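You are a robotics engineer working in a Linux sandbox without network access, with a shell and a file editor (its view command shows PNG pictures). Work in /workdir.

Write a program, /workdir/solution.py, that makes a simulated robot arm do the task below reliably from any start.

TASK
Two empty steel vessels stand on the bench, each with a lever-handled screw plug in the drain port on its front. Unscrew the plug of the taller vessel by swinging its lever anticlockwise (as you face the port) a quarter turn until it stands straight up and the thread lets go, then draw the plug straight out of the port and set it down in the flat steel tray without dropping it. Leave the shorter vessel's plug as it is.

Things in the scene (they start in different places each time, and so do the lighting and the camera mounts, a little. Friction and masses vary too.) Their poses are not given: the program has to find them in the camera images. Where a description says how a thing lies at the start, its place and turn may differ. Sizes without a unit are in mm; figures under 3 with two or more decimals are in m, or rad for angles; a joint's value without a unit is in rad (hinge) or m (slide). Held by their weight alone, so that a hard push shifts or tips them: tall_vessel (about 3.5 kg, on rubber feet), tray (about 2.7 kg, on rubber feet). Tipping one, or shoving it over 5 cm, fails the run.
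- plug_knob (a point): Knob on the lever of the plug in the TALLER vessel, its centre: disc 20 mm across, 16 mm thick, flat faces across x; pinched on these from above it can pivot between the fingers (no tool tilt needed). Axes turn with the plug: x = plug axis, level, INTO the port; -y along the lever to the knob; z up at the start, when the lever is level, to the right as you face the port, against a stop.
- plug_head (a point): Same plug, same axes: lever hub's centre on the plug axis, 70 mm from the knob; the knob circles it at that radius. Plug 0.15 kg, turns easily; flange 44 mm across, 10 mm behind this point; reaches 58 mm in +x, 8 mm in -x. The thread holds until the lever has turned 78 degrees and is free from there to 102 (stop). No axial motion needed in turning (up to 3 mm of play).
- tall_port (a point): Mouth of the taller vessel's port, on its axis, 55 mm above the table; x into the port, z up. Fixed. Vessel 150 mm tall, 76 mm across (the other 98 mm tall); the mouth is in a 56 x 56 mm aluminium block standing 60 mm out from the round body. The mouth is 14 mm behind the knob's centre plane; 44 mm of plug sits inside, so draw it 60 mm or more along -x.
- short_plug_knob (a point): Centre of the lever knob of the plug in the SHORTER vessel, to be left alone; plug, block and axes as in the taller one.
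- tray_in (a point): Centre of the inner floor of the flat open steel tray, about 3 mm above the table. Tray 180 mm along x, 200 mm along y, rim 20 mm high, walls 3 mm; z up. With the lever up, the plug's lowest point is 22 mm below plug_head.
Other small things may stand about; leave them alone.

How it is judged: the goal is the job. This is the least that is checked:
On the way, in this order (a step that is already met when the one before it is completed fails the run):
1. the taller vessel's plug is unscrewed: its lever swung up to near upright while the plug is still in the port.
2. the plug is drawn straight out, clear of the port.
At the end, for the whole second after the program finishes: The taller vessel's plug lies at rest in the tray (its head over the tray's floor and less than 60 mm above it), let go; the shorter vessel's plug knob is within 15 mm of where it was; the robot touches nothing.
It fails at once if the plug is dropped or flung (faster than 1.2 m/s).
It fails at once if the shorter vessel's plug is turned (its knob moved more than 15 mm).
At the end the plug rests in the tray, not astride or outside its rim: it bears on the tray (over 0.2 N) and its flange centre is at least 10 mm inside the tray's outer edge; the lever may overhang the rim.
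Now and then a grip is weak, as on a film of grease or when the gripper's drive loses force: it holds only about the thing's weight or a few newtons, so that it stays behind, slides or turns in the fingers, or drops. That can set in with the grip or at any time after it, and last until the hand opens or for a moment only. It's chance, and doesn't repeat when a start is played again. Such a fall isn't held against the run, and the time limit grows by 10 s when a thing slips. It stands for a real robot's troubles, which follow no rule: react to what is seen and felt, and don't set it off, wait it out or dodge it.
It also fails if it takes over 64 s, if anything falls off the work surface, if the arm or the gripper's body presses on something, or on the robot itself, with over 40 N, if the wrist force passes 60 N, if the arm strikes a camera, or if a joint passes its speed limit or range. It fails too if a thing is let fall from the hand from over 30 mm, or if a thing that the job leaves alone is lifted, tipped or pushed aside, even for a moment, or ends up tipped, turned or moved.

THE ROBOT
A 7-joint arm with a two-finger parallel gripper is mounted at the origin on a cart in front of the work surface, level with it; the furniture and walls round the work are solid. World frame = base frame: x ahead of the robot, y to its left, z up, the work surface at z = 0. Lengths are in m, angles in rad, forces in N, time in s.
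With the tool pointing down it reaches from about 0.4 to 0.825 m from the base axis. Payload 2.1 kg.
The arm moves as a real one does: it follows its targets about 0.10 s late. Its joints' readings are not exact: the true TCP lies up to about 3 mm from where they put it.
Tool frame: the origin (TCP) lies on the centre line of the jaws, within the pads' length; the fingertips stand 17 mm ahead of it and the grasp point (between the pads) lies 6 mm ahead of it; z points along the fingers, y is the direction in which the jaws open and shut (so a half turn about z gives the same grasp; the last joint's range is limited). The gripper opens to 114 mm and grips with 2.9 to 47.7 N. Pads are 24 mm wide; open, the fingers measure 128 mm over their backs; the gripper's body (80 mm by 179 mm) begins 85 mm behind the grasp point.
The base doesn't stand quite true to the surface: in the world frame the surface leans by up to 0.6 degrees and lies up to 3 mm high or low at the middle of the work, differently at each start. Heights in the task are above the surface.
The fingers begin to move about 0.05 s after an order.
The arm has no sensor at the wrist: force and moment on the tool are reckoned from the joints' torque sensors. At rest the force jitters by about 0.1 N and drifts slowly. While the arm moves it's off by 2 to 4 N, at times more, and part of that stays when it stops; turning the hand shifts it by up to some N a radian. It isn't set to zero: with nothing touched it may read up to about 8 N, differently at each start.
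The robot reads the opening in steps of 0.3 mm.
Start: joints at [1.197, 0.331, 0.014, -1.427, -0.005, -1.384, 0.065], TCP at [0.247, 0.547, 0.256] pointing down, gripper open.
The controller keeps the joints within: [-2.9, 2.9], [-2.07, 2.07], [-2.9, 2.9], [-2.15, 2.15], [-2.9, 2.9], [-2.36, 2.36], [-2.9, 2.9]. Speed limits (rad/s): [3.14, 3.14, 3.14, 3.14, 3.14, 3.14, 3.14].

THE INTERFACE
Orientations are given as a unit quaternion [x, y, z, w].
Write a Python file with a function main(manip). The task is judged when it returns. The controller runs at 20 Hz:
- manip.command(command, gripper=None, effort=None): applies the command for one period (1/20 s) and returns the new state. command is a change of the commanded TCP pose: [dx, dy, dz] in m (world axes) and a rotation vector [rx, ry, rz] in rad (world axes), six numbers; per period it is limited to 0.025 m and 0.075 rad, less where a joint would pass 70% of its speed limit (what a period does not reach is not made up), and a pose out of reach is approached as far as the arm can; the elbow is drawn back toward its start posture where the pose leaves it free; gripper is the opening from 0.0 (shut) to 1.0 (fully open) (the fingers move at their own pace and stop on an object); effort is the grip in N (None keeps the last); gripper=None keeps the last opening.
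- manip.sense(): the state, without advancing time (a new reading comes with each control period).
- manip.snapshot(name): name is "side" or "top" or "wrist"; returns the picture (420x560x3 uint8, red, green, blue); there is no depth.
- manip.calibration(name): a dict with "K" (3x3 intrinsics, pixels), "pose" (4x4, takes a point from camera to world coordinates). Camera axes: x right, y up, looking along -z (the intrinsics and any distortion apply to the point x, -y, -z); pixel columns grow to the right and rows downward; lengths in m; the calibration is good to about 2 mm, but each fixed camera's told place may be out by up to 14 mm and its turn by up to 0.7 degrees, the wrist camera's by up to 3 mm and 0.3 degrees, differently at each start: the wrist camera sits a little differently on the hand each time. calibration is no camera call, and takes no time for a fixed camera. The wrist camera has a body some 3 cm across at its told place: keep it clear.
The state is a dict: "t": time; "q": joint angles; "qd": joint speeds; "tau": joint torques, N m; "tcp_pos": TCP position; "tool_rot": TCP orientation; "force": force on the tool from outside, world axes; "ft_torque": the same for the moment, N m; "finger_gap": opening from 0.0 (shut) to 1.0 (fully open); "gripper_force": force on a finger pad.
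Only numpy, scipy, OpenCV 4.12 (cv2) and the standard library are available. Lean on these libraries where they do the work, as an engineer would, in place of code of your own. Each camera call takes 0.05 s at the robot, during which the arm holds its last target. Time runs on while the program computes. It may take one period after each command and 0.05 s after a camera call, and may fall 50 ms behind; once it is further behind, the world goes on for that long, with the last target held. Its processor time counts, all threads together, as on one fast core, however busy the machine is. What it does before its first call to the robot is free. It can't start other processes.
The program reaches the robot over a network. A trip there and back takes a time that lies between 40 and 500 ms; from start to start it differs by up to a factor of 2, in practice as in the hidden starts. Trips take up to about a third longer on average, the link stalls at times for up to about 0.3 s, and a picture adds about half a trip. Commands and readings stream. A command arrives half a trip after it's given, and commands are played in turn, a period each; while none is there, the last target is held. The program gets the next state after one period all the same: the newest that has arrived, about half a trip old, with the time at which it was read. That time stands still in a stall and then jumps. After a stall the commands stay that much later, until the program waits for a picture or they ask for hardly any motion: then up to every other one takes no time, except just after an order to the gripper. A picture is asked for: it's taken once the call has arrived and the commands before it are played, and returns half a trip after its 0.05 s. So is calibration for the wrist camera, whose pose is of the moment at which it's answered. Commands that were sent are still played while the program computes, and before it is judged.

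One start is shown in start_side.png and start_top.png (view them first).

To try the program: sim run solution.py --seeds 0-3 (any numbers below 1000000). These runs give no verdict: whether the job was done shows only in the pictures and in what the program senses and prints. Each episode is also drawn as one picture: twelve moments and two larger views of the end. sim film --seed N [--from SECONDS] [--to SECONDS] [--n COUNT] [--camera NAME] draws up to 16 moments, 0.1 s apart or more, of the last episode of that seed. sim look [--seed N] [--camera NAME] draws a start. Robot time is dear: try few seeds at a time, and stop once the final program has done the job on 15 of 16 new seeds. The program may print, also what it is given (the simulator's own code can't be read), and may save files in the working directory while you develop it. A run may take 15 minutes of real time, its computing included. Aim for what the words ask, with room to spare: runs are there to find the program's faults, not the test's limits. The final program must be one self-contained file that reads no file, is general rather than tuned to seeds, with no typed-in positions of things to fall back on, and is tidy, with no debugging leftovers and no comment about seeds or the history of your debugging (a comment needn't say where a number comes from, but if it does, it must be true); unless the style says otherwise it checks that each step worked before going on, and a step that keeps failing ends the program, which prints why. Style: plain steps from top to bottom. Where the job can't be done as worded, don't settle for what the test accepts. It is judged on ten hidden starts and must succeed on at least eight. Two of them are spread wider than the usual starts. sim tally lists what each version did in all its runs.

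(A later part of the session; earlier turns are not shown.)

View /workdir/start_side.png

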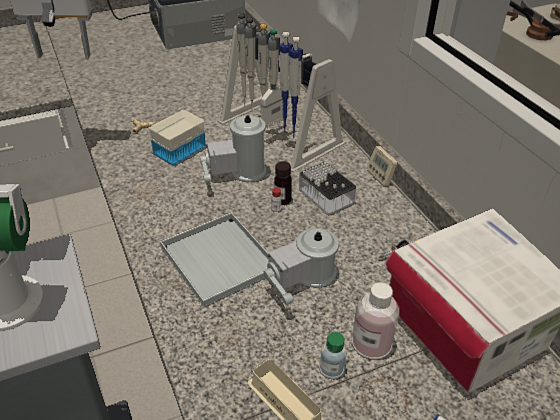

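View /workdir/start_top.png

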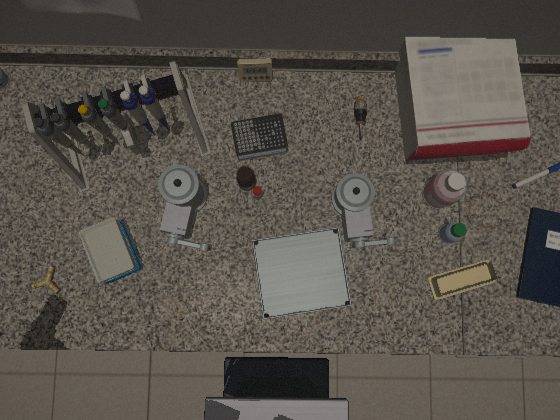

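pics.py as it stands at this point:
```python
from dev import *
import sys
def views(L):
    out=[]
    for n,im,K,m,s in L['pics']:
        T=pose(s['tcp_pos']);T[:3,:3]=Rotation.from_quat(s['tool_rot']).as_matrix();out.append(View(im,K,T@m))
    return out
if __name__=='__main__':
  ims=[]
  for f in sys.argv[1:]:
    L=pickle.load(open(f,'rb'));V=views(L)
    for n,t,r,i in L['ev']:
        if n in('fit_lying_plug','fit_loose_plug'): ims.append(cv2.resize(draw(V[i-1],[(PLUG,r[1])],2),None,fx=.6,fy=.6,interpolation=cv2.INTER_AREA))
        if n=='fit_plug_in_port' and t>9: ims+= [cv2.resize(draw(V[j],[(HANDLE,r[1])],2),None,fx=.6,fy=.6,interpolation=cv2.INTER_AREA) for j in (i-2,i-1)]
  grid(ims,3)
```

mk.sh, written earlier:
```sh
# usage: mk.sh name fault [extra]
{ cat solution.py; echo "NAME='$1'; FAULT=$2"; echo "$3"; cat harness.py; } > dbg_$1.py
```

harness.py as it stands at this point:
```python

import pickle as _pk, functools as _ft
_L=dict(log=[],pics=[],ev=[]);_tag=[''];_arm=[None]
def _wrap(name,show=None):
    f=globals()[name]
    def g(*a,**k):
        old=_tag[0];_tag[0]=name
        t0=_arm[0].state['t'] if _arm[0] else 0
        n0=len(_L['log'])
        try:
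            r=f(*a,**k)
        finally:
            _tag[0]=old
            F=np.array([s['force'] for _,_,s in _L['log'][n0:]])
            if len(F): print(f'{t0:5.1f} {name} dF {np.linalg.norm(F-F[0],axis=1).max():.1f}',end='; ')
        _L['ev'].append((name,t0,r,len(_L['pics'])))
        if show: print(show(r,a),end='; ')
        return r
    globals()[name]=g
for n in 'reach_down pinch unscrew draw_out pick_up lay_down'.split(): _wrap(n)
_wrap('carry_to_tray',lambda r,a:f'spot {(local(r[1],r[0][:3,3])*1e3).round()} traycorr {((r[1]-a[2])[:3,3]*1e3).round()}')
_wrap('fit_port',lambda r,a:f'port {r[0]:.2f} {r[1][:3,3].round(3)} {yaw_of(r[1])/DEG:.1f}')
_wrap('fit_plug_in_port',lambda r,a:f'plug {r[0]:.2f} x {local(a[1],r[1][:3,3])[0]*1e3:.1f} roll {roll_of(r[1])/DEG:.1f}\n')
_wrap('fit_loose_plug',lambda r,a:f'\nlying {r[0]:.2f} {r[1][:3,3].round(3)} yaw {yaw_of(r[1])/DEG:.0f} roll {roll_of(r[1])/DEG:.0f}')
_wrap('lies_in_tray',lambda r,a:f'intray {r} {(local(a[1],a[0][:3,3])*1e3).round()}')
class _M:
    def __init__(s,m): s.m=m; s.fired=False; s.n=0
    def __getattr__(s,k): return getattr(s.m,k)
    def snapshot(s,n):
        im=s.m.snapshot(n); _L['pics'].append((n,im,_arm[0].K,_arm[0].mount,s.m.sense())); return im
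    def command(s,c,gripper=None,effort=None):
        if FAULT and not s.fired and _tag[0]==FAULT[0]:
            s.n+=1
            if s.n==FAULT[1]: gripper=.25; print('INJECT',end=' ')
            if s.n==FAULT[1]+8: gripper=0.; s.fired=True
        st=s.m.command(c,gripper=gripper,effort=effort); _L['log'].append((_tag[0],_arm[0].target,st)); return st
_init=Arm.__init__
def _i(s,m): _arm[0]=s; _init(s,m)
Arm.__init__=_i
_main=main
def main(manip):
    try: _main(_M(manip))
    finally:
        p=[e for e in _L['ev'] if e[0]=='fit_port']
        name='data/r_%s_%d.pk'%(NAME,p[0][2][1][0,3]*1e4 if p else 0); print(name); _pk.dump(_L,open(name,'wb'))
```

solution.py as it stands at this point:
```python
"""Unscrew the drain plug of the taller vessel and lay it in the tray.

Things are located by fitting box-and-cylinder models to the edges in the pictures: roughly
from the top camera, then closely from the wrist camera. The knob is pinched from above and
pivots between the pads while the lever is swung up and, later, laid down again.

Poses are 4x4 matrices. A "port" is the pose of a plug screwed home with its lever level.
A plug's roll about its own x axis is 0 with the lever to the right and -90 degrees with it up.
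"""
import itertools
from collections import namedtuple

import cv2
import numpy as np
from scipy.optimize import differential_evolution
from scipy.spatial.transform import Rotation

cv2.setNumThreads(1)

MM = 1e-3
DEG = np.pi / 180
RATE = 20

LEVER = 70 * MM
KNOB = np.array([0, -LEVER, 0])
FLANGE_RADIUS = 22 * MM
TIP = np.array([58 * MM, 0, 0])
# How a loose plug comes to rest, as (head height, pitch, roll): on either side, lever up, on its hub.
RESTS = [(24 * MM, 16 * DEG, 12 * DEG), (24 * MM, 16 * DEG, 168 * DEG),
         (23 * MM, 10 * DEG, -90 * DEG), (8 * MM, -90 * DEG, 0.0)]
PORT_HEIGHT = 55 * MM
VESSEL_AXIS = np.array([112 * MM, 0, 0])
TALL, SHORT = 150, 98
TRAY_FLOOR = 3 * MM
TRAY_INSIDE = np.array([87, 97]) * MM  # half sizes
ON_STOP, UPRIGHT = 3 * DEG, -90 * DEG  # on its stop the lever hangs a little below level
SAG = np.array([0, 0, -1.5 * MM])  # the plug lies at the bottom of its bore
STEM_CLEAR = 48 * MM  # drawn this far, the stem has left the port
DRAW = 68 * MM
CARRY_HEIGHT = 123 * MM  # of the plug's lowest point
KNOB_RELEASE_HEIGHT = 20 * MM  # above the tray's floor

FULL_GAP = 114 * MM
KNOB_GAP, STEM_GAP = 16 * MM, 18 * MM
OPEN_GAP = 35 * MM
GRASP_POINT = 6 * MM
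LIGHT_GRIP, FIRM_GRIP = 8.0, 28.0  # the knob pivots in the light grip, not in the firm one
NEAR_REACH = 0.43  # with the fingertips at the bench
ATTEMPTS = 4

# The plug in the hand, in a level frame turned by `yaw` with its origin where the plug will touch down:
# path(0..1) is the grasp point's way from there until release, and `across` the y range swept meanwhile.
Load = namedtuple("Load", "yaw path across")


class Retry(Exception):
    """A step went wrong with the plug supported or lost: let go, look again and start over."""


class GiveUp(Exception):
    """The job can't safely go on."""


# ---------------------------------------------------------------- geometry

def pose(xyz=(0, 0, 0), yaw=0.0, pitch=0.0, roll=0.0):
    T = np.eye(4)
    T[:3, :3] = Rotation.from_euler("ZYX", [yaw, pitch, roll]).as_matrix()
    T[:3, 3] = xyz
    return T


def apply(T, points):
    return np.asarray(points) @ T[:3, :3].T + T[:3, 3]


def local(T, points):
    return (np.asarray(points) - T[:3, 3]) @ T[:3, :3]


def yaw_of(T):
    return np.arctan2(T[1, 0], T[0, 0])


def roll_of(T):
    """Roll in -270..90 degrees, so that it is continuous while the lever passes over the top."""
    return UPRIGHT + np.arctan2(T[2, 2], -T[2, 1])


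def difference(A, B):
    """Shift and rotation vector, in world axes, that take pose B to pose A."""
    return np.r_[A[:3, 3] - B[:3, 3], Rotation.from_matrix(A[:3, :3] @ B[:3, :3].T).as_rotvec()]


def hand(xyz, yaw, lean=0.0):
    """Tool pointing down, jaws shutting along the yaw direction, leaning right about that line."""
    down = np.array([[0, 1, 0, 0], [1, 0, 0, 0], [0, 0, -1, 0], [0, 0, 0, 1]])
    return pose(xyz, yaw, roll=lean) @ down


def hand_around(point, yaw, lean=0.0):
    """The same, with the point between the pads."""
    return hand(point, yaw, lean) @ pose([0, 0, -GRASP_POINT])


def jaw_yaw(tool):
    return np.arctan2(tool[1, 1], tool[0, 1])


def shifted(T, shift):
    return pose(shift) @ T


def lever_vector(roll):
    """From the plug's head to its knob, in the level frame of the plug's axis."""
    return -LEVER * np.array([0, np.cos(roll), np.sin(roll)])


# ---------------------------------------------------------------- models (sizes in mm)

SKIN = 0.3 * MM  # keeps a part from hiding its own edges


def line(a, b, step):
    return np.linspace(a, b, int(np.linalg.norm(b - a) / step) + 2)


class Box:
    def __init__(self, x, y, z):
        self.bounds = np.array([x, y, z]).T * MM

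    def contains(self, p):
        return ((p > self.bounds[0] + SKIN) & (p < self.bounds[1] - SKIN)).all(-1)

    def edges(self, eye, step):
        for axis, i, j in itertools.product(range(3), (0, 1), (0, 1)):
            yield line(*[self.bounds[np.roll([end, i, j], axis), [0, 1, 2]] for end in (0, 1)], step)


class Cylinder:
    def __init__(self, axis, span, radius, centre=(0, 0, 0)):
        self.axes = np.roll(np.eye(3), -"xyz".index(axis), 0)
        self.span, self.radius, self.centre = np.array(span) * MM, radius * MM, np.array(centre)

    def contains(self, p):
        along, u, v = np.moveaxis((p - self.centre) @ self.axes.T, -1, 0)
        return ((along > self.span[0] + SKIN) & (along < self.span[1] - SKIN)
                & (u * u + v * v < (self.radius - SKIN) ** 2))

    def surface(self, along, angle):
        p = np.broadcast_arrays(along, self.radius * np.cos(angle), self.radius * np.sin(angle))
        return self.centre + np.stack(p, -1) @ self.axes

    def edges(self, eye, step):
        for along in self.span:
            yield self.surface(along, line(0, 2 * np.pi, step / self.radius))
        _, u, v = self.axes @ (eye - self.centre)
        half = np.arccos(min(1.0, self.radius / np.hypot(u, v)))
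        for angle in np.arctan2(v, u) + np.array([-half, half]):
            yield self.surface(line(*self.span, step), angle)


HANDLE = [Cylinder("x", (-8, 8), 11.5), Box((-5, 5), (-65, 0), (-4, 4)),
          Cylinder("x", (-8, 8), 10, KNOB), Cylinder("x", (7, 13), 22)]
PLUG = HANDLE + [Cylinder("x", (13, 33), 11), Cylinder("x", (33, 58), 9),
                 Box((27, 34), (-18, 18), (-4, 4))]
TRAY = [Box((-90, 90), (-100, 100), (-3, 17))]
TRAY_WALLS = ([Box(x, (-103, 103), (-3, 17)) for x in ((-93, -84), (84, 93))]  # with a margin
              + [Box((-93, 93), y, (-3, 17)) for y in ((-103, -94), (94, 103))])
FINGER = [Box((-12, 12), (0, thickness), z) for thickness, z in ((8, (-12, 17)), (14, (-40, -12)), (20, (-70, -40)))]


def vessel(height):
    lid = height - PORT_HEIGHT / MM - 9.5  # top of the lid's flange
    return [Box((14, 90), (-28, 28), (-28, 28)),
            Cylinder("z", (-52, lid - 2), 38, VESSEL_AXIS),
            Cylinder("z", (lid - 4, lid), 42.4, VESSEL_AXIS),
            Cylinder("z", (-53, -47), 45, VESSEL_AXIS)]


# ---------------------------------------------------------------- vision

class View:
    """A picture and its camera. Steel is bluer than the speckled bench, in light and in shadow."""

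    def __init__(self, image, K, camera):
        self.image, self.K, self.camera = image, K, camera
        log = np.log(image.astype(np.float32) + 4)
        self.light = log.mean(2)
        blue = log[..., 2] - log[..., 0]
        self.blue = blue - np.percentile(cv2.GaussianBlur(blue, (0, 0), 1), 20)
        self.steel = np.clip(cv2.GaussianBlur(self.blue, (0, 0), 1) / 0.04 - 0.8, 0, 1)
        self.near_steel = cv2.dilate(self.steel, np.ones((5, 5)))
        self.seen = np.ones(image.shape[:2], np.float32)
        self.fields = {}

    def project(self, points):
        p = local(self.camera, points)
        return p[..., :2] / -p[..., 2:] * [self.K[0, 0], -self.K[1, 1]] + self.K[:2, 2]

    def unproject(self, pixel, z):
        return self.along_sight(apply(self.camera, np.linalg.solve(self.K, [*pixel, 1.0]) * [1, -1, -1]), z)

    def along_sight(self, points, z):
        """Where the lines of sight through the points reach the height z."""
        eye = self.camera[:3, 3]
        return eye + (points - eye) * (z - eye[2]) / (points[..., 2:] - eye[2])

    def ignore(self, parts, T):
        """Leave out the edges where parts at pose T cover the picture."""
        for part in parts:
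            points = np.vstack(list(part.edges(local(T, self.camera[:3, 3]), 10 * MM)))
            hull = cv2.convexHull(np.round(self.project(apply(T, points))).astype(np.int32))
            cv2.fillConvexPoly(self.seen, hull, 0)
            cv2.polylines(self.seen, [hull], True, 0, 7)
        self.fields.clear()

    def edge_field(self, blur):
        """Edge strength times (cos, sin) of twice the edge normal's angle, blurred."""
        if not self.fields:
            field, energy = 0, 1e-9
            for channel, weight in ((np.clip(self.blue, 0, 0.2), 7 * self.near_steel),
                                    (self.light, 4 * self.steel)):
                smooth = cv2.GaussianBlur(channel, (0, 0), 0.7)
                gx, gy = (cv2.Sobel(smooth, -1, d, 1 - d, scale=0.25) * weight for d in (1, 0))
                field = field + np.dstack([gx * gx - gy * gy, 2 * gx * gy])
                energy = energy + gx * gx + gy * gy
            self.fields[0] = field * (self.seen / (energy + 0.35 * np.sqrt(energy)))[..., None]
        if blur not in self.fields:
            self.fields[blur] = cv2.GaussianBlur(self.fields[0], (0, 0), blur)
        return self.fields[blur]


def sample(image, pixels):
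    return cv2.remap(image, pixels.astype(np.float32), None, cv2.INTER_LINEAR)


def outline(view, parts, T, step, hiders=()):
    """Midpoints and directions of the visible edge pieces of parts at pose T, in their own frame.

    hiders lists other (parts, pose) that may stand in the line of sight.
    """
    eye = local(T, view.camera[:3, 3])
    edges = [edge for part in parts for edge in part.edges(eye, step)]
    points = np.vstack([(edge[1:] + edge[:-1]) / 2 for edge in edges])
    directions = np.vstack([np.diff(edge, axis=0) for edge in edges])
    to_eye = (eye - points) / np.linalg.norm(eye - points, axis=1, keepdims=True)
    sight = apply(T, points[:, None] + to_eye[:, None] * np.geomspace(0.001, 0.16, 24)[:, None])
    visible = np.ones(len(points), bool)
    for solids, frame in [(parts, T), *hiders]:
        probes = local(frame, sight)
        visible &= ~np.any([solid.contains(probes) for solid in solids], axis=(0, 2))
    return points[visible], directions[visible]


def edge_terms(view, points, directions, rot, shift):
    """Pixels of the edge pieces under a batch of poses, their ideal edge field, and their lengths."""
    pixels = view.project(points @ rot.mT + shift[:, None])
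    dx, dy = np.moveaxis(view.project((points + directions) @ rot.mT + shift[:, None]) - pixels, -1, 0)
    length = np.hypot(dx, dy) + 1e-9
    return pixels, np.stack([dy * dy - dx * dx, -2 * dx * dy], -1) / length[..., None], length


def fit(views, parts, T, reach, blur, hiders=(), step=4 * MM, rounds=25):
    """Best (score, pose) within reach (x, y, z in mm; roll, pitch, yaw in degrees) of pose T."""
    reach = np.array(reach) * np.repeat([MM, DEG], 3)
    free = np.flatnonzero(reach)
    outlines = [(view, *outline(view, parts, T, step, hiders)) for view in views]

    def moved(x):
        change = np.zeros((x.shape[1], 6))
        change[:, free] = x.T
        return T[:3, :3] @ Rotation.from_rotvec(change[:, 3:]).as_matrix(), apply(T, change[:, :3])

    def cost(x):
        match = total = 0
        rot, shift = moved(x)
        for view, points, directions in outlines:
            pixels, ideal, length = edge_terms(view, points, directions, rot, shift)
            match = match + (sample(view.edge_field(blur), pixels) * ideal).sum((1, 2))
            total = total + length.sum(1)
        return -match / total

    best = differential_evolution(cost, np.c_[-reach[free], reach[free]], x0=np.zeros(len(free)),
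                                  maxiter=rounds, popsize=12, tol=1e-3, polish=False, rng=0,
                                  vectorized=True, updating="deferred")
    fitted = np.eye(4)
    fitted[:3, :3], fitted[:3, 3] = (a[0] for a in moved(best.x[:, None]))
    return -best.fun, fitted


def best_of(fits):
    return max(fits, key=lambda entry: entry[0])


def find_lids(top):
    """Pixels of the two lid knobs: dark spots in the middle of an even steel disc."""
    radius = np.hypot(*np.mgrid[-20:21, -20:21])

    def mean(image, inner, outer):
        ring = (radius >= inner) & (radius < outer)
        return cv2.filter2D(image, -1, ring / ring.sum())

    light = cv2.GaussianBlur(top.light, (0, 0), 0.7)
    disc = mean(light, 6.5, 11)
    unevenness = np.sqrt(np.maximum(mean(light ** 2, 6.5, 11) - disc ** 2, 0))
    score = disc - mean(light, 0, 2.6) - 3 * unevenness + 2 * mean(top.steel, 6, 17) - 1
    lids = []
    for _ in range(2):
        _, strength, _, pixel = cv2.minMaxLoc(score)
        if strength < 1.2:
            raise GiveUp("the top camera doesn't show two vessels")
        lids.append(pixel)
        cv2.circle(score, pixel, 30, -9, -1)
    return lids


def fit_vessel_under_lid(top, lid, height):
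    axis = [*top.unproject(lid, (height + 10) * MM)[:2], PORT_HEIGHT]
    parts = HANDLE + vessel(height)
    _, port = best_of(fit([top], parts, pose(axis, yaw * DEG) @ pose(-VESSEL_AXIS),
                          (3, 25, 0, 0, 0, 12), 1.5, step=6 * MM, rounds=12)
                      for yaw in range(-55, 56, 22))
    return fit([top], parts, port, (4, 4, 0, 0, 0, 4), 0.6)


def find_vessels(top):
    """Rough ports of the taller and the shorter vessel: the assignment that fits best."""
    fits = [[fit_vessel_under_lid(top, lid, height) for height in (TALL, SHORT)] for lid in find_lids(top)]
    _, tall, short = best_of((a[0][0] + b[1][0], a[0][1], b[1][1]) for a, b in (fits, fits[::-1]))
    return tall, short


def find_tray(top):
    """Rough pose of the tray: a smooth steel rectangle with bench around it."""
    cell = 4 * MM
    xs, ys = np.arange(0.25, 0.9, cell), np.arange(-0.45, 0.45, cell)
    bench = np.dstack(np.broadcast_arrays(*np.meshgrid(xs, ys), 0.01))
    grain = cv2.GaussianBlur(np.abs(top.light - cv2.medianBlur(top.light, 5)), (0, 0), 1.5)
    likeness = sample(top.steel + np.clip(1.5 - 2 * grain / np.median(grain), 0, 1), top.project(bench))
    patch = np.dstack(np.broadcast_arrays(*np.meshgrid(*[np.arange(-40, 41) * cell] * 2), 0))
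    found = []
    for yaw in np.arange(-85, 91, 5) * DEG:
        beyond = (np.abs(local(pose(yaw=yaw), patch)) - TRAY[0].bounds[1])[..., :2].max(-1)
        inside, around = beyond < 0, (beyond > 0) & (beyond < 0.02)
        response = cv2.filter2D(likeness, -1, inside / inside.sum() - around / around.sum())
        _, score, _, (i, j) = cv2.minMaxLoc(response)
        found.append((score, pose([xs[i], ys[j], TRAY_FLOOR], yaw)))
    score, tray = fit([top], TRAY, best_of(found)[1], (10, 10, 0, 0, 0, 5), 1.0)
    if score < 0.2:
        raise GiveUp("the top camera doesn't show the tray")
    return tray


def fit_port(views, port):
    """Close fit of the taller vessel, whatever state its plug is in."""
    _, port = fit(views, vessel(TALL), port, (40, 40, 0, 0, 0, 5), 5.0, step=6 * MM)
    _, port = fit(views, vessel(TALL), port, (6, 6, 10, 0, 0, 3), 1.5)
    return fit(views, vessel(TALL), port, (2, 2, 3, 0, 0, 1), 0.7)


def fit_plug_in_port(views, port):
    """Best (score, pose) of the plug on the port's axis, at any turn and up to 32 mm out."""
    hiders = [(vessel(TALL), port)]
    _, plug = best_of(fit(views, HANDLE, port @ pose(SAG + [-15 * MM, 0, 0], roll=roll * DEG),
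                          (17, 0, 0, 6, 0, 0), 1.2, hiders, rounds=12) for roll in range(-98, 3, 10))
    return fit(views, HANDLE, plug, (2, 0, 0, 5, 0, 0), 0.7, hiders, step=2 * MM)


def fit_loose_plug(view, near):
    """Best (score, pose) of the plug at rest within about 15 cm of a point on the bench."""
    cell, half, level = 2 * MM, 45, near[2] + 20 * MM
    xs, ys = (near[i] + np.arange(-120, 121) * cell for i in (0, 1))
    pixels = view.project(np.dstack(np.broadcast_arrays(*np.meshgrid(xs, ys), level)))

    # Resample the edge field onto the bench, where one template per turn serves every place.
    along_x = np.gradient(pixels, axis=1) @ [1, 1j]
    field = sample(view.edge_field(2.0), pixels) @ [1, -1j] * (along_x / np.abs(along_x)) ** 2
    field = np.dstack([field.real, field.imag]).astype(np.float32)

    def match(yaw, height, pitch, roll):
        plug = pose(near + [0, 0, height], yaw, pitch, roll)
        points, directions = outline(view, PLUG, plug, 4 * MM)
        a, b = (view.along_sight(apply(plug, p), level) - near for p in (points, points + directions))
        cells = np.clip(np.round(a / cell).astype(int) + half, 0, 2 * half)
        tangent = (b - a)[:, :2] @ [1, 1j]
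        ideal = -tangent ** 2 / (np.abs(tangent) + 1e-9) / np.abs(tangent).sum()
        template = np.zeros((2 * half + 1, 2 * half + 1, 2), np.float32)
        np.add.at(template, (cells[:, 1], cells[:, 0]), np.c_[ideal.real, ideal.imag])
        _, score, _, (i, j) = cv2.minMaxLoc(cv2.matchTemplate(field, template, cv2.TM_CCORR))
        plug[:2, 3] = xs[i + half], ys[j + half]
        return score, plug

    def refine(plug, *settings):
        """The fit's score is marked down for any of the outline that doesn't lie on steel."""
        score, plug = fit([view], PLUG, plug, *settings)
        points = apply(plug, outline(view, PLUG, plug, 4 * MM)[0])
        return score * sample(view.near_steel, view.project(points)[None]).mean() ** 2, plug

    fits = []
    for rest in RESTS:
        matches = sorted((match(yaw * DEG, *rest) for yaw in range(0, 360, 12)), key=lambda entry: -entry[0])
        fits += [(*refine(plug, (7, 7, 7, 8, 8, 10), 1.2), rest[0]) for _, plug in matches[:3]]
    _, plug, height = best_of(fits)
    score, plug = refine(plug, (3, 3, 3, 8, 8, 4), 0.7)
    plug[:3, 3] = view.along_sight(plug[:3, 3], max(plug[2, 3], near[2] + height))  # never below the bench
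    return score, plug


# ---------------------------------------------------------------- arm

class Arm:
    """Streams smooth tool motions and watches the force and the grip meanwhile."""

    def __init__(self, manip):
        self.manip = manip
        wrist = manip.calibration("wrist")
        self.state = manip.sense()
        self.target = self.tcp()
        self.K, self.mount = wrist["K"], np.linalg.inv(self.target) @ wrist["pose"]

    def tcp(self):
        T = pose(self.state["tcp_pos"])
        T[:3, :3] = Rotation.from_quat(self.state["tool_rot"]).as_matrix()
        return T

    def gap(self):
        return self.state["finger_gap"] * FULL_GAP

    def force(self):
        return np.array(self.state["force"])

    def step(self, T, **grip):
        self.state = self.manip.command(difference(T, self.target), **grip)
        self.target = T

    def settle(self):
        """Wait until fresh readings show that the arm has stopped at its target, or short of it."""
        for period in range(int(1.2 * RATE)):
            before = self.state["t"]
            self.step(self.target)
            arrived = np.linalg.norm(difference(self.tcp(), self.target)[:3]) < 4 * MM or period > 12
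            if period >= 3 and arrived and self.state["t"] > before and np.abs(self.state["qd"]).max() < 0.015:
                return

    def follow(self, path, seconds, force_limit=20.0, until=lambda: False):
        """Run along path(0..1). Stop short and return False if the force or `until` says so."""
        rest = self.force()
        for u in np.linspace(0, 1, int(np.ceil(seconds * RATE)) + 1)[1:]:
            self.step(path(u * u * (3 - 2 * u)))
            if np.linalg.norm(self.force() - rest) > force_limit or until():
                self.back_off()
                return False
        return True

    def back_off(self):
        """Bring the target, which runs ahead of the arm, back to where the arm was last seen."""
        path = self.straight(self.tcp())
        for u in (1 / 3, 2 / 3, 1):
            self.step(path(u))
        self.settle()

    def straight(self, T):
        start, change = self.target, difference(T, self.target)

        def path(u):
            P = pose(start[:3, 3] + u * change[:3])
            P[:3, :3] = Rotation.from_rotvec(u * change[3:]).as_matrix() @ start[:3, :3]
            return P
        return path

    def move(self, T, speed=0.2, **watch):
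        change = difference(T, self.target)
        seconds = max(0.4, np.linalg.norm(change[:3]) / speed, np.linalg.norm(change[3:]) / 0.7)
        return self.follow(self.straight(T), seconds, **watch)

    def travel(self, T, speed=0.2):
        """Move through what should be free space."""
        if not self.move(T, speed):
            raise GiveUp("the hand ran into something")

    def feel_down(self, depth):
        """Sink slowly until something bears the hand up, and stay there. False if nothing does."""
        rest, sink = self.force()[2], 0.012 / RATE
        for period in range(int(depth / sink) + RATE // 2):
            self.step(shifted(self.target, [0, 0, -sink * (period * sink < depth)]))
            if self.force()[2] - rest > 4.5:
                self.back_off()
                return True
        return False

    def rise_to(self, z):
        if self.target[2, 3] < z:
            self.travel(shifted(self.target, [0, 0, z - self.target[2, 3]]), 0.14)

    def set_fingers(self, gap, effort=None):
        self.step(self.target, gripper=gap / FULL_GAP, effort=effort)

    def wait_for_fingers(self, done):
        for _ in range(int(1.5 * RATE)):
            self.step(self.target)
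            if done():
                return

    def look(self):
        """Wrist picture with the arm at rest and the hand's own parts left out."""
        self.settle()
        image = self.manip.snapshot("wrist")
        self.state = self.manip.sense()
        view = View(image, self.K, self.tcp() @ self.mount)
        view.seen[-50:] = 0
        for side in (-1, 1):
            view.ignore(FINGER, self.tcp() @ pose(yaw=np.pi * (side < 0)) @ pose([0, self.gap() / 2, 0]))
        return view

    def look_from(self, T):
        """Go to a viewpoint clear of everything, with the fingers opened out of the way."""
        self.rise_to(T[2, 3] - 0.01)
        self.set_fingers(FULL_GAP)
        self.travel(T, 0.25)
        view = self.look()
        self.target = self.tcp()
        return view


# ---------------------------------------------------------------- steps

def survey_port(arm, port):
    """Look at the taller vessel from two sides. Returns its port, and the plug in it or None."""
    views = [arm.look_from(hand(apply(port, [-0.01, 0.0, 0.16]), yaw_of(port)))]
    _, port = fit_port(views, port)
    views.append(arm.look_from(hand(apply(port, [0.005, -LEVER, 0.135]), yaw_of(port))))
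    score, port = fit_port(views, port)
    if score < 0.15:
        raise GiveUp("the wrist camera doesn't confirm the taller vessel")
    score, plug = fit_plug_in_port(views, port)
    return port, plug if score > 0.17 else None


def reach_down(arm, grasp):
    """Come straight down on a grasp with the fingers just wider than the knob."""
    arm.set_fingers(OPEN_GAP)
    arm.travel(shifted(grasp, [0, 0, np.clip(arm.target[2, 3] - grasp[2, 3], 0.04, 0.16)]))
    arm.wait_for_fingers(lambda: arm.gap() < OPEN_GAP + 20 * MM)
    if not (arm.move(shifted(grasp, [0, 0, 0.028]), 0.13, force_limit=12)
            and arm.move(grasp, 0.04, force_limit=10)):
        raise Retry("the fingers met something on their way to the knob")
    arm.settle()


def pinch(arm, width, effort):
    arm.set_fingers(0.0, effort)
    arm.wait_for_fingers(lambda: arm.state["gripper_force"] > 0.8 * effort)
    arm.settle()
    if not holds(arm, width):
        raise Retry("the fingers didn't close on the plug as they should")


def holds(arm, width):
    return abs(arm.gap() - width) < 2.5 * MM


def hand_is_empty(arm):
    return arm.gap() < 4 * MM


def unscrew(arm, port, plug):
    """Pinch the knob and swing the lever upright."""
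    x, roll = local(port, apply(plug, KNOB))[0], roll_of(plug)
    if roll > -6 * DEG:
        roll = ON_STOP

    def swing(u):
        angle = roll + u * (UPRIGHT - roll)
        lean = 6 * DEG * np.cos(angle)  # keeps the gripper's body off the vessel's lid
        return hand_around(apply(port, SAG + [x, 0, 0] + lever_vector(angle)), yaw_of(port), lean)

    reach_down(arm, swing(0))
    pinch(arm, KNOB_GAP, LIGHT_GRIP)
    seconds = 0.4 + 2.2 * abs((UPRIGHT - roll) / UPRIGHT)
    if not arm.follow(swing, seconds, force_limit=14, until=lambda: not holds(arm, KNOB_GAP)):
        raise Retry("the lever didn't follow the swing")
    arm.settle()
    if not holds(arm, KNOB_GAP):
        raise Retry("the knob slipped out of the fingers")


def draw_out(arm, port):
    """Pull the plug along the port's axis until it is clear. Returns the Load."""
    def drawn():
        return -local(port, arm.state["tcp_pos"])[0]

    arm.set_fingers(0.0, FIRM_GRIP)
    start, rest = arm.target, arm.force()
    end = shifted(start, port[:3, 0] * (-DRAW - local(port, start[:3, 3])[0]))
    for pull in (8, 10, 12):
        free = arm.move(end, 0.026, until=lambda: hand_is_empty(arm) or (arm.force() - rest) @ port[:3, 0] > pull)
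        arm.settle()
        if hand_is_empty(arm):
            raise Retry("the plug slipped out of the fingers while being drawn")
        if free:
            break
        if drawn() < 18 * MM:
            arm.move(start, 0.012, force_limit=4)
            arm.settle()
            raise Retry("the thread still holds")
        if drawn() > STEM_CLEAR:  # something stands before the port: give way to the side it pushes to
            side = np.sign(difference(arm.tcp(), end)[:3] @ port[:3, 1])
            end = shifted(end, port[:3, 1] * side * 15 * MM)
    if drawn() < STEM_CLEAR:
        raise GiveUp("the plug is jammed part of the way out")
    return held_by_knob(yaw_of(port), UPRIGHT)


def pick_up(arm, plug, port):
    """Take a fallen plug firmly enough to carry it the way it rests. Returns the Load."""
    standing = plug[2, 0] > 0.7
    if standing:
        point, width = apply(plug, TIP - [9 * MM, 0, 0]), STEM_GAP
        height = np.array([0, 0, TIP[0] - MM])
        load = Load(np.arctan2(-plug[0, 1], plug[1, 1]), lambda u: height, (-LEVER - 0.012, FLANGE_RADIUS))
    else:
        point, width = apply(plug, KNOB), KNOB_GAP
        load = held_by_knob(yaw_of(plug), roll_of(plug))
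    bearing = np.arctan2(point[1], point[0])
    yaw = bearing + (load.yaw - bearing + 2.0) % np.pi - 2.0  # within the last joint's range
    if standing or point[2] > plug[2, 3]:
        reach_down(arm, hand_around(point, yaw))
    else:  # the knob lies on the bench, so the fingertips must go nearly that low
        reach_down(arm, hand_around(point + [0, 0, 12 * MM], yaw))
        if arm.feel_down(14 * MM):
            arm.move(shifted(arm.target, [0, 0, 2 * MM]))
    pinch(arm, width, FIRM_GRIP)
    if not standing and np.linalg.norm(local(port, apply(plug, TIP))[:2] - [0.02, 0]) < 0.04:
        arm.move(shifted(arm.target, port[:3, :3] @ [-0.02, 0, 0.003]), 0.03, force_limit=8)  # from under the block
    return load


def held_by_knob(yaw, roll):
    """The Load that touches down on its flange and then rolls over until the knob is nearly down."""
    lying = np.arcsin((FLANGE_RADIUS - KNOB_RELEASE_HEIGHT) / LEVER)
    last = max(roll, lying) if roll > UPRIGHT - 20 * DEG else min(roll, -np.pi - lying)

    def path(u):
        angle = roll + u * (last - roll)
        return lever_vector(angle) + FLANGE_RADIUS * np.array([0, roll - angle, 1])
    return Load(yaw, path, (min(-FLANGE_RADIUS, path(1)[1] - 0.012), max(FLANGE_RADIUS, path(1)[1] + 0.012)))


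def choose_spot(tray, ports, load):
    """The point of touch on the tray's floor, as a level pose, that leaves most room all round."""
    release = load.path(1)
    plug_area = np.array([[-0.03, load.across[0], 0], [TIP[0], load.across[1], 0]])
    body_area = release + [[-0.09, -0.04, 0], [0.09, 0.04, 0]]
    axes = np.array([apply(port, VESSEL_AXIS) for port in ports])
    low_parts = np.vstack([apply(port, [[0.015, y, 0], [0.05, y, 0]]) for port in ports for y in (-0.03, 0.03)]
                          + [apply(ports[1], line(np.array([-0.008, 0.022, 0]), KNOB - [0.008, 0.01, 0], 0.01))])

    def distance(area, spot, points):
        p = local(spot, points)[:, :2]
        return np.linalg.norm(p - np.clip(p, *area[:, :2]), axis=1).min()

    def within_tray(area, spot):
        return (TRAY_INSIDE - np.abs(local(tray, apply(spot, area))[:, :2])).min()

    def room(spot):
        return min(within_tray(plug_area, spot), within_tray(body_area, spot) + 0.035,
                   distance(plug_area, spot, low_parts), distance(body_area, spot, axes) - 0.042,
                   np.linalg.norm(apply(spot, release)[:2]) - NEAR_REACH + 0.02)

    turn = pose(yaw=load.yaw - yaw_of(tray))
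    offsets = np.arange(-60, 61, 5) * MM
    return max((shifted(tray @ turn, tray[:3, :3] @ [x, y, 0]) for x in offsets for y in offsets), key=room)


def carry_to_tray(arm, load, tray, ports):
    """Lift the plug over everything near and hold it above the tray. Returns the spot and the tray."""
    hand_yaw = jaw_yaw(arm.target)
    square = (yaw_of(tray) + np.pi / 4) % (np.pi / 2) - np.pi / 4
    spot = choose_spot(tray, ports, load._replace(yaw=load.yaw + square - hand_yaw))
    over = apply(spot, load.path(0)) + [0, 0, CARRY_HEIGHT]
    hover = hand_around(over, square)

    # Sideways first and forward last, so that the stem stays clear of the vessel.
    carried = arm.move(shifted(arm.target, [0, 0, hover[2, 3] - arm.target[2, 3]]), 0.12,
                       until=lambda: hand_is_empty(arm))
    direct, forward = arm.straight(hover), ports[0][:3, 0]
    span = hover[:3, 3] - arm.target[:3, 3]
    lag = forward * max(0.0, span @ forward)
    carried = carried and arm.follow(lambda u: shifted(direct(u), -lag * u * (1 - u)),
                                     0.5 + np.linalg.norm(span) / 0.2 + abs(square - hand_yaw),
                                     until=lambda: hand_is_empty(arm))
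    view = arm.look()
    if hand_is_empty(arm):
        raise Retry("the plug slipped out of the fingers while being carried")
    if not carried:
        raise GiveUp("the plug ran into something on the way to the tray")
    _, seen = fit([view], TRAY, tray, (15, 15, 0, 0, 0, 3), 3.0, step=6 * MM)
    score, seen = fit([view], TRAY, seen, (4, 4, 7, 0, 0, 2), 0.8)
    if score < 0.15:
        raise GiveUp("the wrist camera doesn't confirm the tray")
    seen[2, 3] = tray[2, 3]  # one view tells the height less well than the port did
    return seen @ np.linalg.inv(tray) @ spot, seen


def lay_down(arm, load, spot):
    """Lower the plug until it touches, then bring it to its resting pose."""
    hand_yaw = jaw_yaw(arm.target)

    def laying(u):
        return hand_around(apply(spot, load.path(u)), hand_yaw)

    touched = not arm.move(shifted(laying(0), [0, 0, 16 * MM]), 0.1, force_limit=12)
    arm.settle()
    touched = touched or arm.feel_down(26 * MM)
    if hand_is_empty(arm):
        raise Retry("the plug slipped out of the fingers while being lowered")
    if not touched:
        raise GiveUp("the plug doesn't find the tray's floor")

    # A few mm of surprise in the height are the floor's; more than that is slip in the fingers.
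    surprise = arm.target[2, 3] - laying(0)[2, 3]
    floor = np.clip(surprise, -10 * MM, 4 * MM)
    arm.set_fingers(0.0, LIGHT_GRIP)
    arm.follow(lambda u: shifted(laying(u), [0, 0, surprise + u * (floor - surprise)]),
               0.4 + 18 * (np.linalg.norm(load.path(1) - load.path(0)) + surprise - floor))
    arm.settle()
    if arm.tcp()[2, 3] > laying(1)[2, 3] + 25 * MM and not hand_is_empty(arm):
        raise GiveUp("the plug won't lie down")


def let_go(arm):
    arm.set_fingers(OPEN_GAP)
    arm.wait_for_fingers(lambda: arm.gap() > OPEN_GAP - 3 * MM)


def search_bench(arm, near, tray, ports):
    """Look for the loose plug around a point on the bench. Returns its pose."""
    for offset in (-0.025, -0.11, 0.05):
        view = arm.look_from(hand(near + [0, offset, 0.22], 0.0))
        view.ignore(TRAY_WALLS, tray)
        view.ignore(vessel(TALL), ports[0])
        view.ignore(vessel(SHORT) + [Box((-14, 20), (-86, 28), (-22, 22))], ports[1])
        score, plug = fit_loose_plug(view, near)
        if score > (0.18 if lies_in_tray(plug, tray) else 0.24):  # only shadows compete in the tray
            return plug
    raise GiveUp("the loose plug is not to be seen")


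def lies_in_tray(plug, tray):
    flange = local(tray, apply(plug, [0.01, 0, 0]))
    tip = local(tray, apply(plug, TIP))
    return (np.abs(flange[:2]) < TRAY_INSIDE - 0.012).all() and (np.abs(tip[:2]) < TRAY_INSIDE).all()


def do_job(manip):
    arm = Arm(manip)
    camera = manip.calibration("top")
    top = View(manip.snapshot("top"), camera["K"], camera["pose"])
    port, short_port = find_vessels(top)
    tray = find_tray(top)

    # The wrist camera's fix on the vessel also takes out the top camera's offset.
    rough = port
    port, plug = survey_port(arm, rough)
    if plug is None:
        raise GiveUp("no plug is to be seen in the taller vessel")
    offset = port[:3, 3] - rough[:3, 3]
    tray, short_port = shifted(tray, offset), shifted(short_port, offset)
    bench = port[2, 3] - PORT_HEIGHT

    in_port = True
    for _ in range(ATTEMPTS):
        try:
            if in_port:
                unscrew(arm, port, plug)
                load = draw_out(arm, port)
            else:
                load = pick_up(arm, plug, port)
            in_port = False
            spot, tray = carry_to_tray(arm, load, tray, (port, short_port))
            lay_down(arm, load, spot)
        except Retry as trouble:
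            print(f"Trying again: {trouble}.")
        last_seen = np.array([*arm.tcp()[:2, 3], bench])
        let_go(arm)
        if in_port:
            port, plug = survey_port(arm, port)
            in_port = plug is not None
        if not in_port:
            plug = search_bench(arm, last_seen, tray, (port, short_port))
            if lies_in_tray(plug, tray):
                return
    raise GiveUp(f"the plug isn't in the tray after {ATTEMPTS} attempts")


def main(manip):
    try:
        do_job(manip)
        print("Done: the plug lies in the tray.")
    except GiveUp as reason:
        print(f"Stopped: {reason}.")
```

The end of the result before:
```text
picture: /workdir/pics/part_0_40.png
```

```bash
cd /workdir; python3 - <<'E'
s=open('solution.py').read()
def rep(a,b):
    global s
    assert s.count(a)==1,a
    s=s.replace(a,b)
rep('''force_limit=20.0, until=lambda: False):
        """Run along path(0..1). Stop short and return False if the force or `until` says so."""
        rest = self.force()
''','''force_limit=20.0, until=lambda: False, rest=None):
        """Run along path(0..1). Stop short and return False if the force or `until` says so.

        The force is reckoned from `rest`, by default its reading at the outset.
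        """
        rest = self.force() if rest is None else rest
''')
rep('''    else:  # the knob lies on the bench, so the fingertips must go nearly that low
        reach_down(arm, hand_around(point + [0, 0, 12 * MM], yaw))
        if arm.feel_down(14 * MM):
''','''    else:  # the fingertips must go as low as the bench, or the tray's rim, lets them
        reach_down(arm, hand_around([*point[:2], port[2, 3] - PORT_HEIGHT + 40 * MM], yaw))
        if arm.feel_down(34 * MM):
''')
rep("if standing or point[2] > plug[2, 3]:","if standing or point[2] > port[2, 3]:")
rep('''    touched = not arm.move(''','''    hanging = arm.force()
    touched = not arm.move(''')
rep('''    arm.follow(lambda u: shifted(laying(u), [0, 0, surprise + u * (floor - surprise)]),
               0.4 + 18 * (np.linalg.norm(load.path(1) - load.path(0)) + surprise - floor))
    arm.settle()
    if arm.tcp()[2, 3] > laying(1)[2, 3] + 25 * MM and not hand_is_empty(arm):
        raise GiveUp("the plug won't lie down")
''','''    length = np.linalg.norm(load.path(1) - load.path(0)) + surprise - floor
    laid = arm.follow(lambda u: shifted(laying(u), [0, 0, surprise + u * (floor - surprise)]),
                      0.4 + 18 * length, force_limit=28, rest=hanging)
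    arm.settle()
    if not laid and surprise > 25 * MM and not hand_is_empty(arm):
        raise GiveUp("the plug is caught on something above the tray's floor")
''')
open('solution.py','w').write(s)
E
sed -i "s/_L\['ev'\].append((name,t0,r,/_L['ev'].append((name,t0,None if isinstance(r,Load) else r,/" harness.py; rm data/r_[deg]_*
bash mk.sh e "('draw_out',48)";bash mk.sh g "('carry_to_tray',28)"
sim run dbg_e.py --seeds 40; sim run dbg_g.py --seeds 36,46,55; python3 pics.py data/r_[eg]_*
```

View /workdir/m.png

```text
seed 40: ran (46.03 s, 3.46 s of it while the program computed)
  peaks (forces smoothed over 0.04 s; joint_speed as a share of its limit): {'wrist_N': 19.76, 'joint_speed': 0.36}
  printed:
    port 0.58 [ 0.552 -0.157  0.054] -19.5; port 0.59 [ 0.551 -0.156  0.055] -19.7; plug 0.40 x -1.5 roll 2.1
    ;   7.6 reach_down dF 3.7;  11.4 pinch dF 1.3;   7.6 unscrew dF 7.1; INJECT  15.1 draw_out dF 4.7;  18.0 carry_to_tray dF 3.8; Trying again: the plug slipped out of the fingers while being carried.
    
    lying 0.35 [ 0.498 -0.139  0.023] yaw -20 roll -91; intray False [  68. -151.   20.]; intray False [  68. -151.   20.];  22.3 reach_down dF 3.5;  25.9 pinch dF 3.7;  22.3 pick_up dF 4.6;  27.3 carry_to_tray dF 4.8; spot [-5. 50.  0.] traycorr [-3.  0.  0.];  31.8 lay_down dF 23.9; 
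    lying 0.45 [0.45  0.03  0.026] yaw -9 roll 10; intray True [-1. 10. 23.]; intray True [-1. 10. 23.]; Done: the plug lies in the tray.
    data/r_e_5520.pk
seed 40 drawn, picture: /workdir/pics/film_20_40.png
1 run
seed 36: ran (46.9 s, 5.51 s of it while the program computed)
  peaks (forces smoothed over 0.04 s; joint_speed as a share of its limit): {'wrist_N': 22.88, 'joint_speed': 0.44}
  printed:
    port 0.59 [0.475 0.219 0.056] -18.6; port 0.62 [0.474 0.219 0.056] -18.5; plug 0.49 x -1.7 roll 3.8
    ;   5.9 reach_down dF 4.0;   8.8 pinch dF 1.2;   5.9 unscrew dF 5.3;  12.4 draw_out dF 8.4; INJECT  15.3 carry_to_tray dF 5.1; Trying again: the plug slipped out of the fingers while being carried.
    
    lying 0.17 [0.249 0.165 0.024] yaw 89 roll -94; intray False [-149.  181.   20.]; 
    lying 0.26 [0.406 0.147 0.025] yaw -36 roll 7; intray False [  2. 137.  21.]; intray False [  2. 137.  21.];  24.7 reach_down dF 4.6;  31.1 pinch dF 6.7;  24.7 pick_up dF 21.3;  31.7 carry_to_tray dF 5.8; spot [-0. 15.  0.] traycorr [-0.  1.  0.];  36.3 lay_down dF 25.0; 
    lying 0.47 [0.435 0.031 0.028] yaw 5 roll 10; intray True [12. 17. 25.]; intray True [12. 17. 25.]; Done: the plug lies in the tray.
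    data/r_g_4747.pk
seed 46: ran (23.31 s, 2.47 s of it while the program computed)
  peaks (forces smoothed over 0.04 s; joint_speed as a share of its limit): {'wrist_N': 2.57, 'joint_speed': 0.31}
  printed:
    port 0.52 [0.524 0.21  0.053] -7.4; port 0.56 [0.523 0.21  0.055] -7.4; plug 0.39 x -1.0 roll 3.4
    ;   6.1 reach_down dF 5.3;   9.3 pinch dF 1.9;   6.1 unscrew dF 5.9;  13.2 draw_out dF 5.5; INJECT  16.0 carry_to_tray dF 4.7; Trying again: the plug slipped out of the fingers while being carried.
    
    lying 0.28 [0.447 0.028 0.024] yaw 45 roll 14; intray True [ 20. -41.  21.]; intray True [ 20. -41.  21.]; Done: the plug lies in the tray.
    data/r_g_5237.pk
seed 55: ran (42.81 s, 2.56 s of it while the program computed)
  peaks (forces smoothed over 0.04 s; joint_speed as a share of its limit): {'wrist_N': 28.58, 'joint_speed': 0.39}
  printed:
    port 0.54 [ 0.497 -0.177  0.058] 4.5; port 0.56 [ 0.496 -0.177  0.059] 4.5; plug 0.42 x -1.2 roll 3.0
    ;   7.5 reach_down dF 3.5;  11.3 pinch dF 1.3;   7.5 unscrew dF 5.5;  15.3 draw_out dF 6.0; INJECT  18.2 carry_to_tray dF 6.3; Trying again: the plug slipped out of the fingers while being carried.
    
    lying 0.37 [ 0.46  -0.047  0.028] yaw -8 roll -180; intray False [ -10. -139.   21.]; intray False [ -10. -139.   21.];  25.3 reach_down dF 3.7;  33.0 pinch dF 2.5;  25.3 pick_up dF 28.8;  33.5 carry_to_tray dF 9.9; spot [  0. -25.   0.] traycorr [-2. -1.  0.];  37.3 lay_down dF 4.6; Stopped: the plug doesn't find the tray's floor.
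    data/r_g_4968.pk
seed 36 drawn, picture: /workdir/pics/film_23_36.png
seed 46 drawn, picture: /workdir/pics/film_23_46.png
seed 55 drawn, picture: /workdir/pics/film_23_55.png
3 run
```

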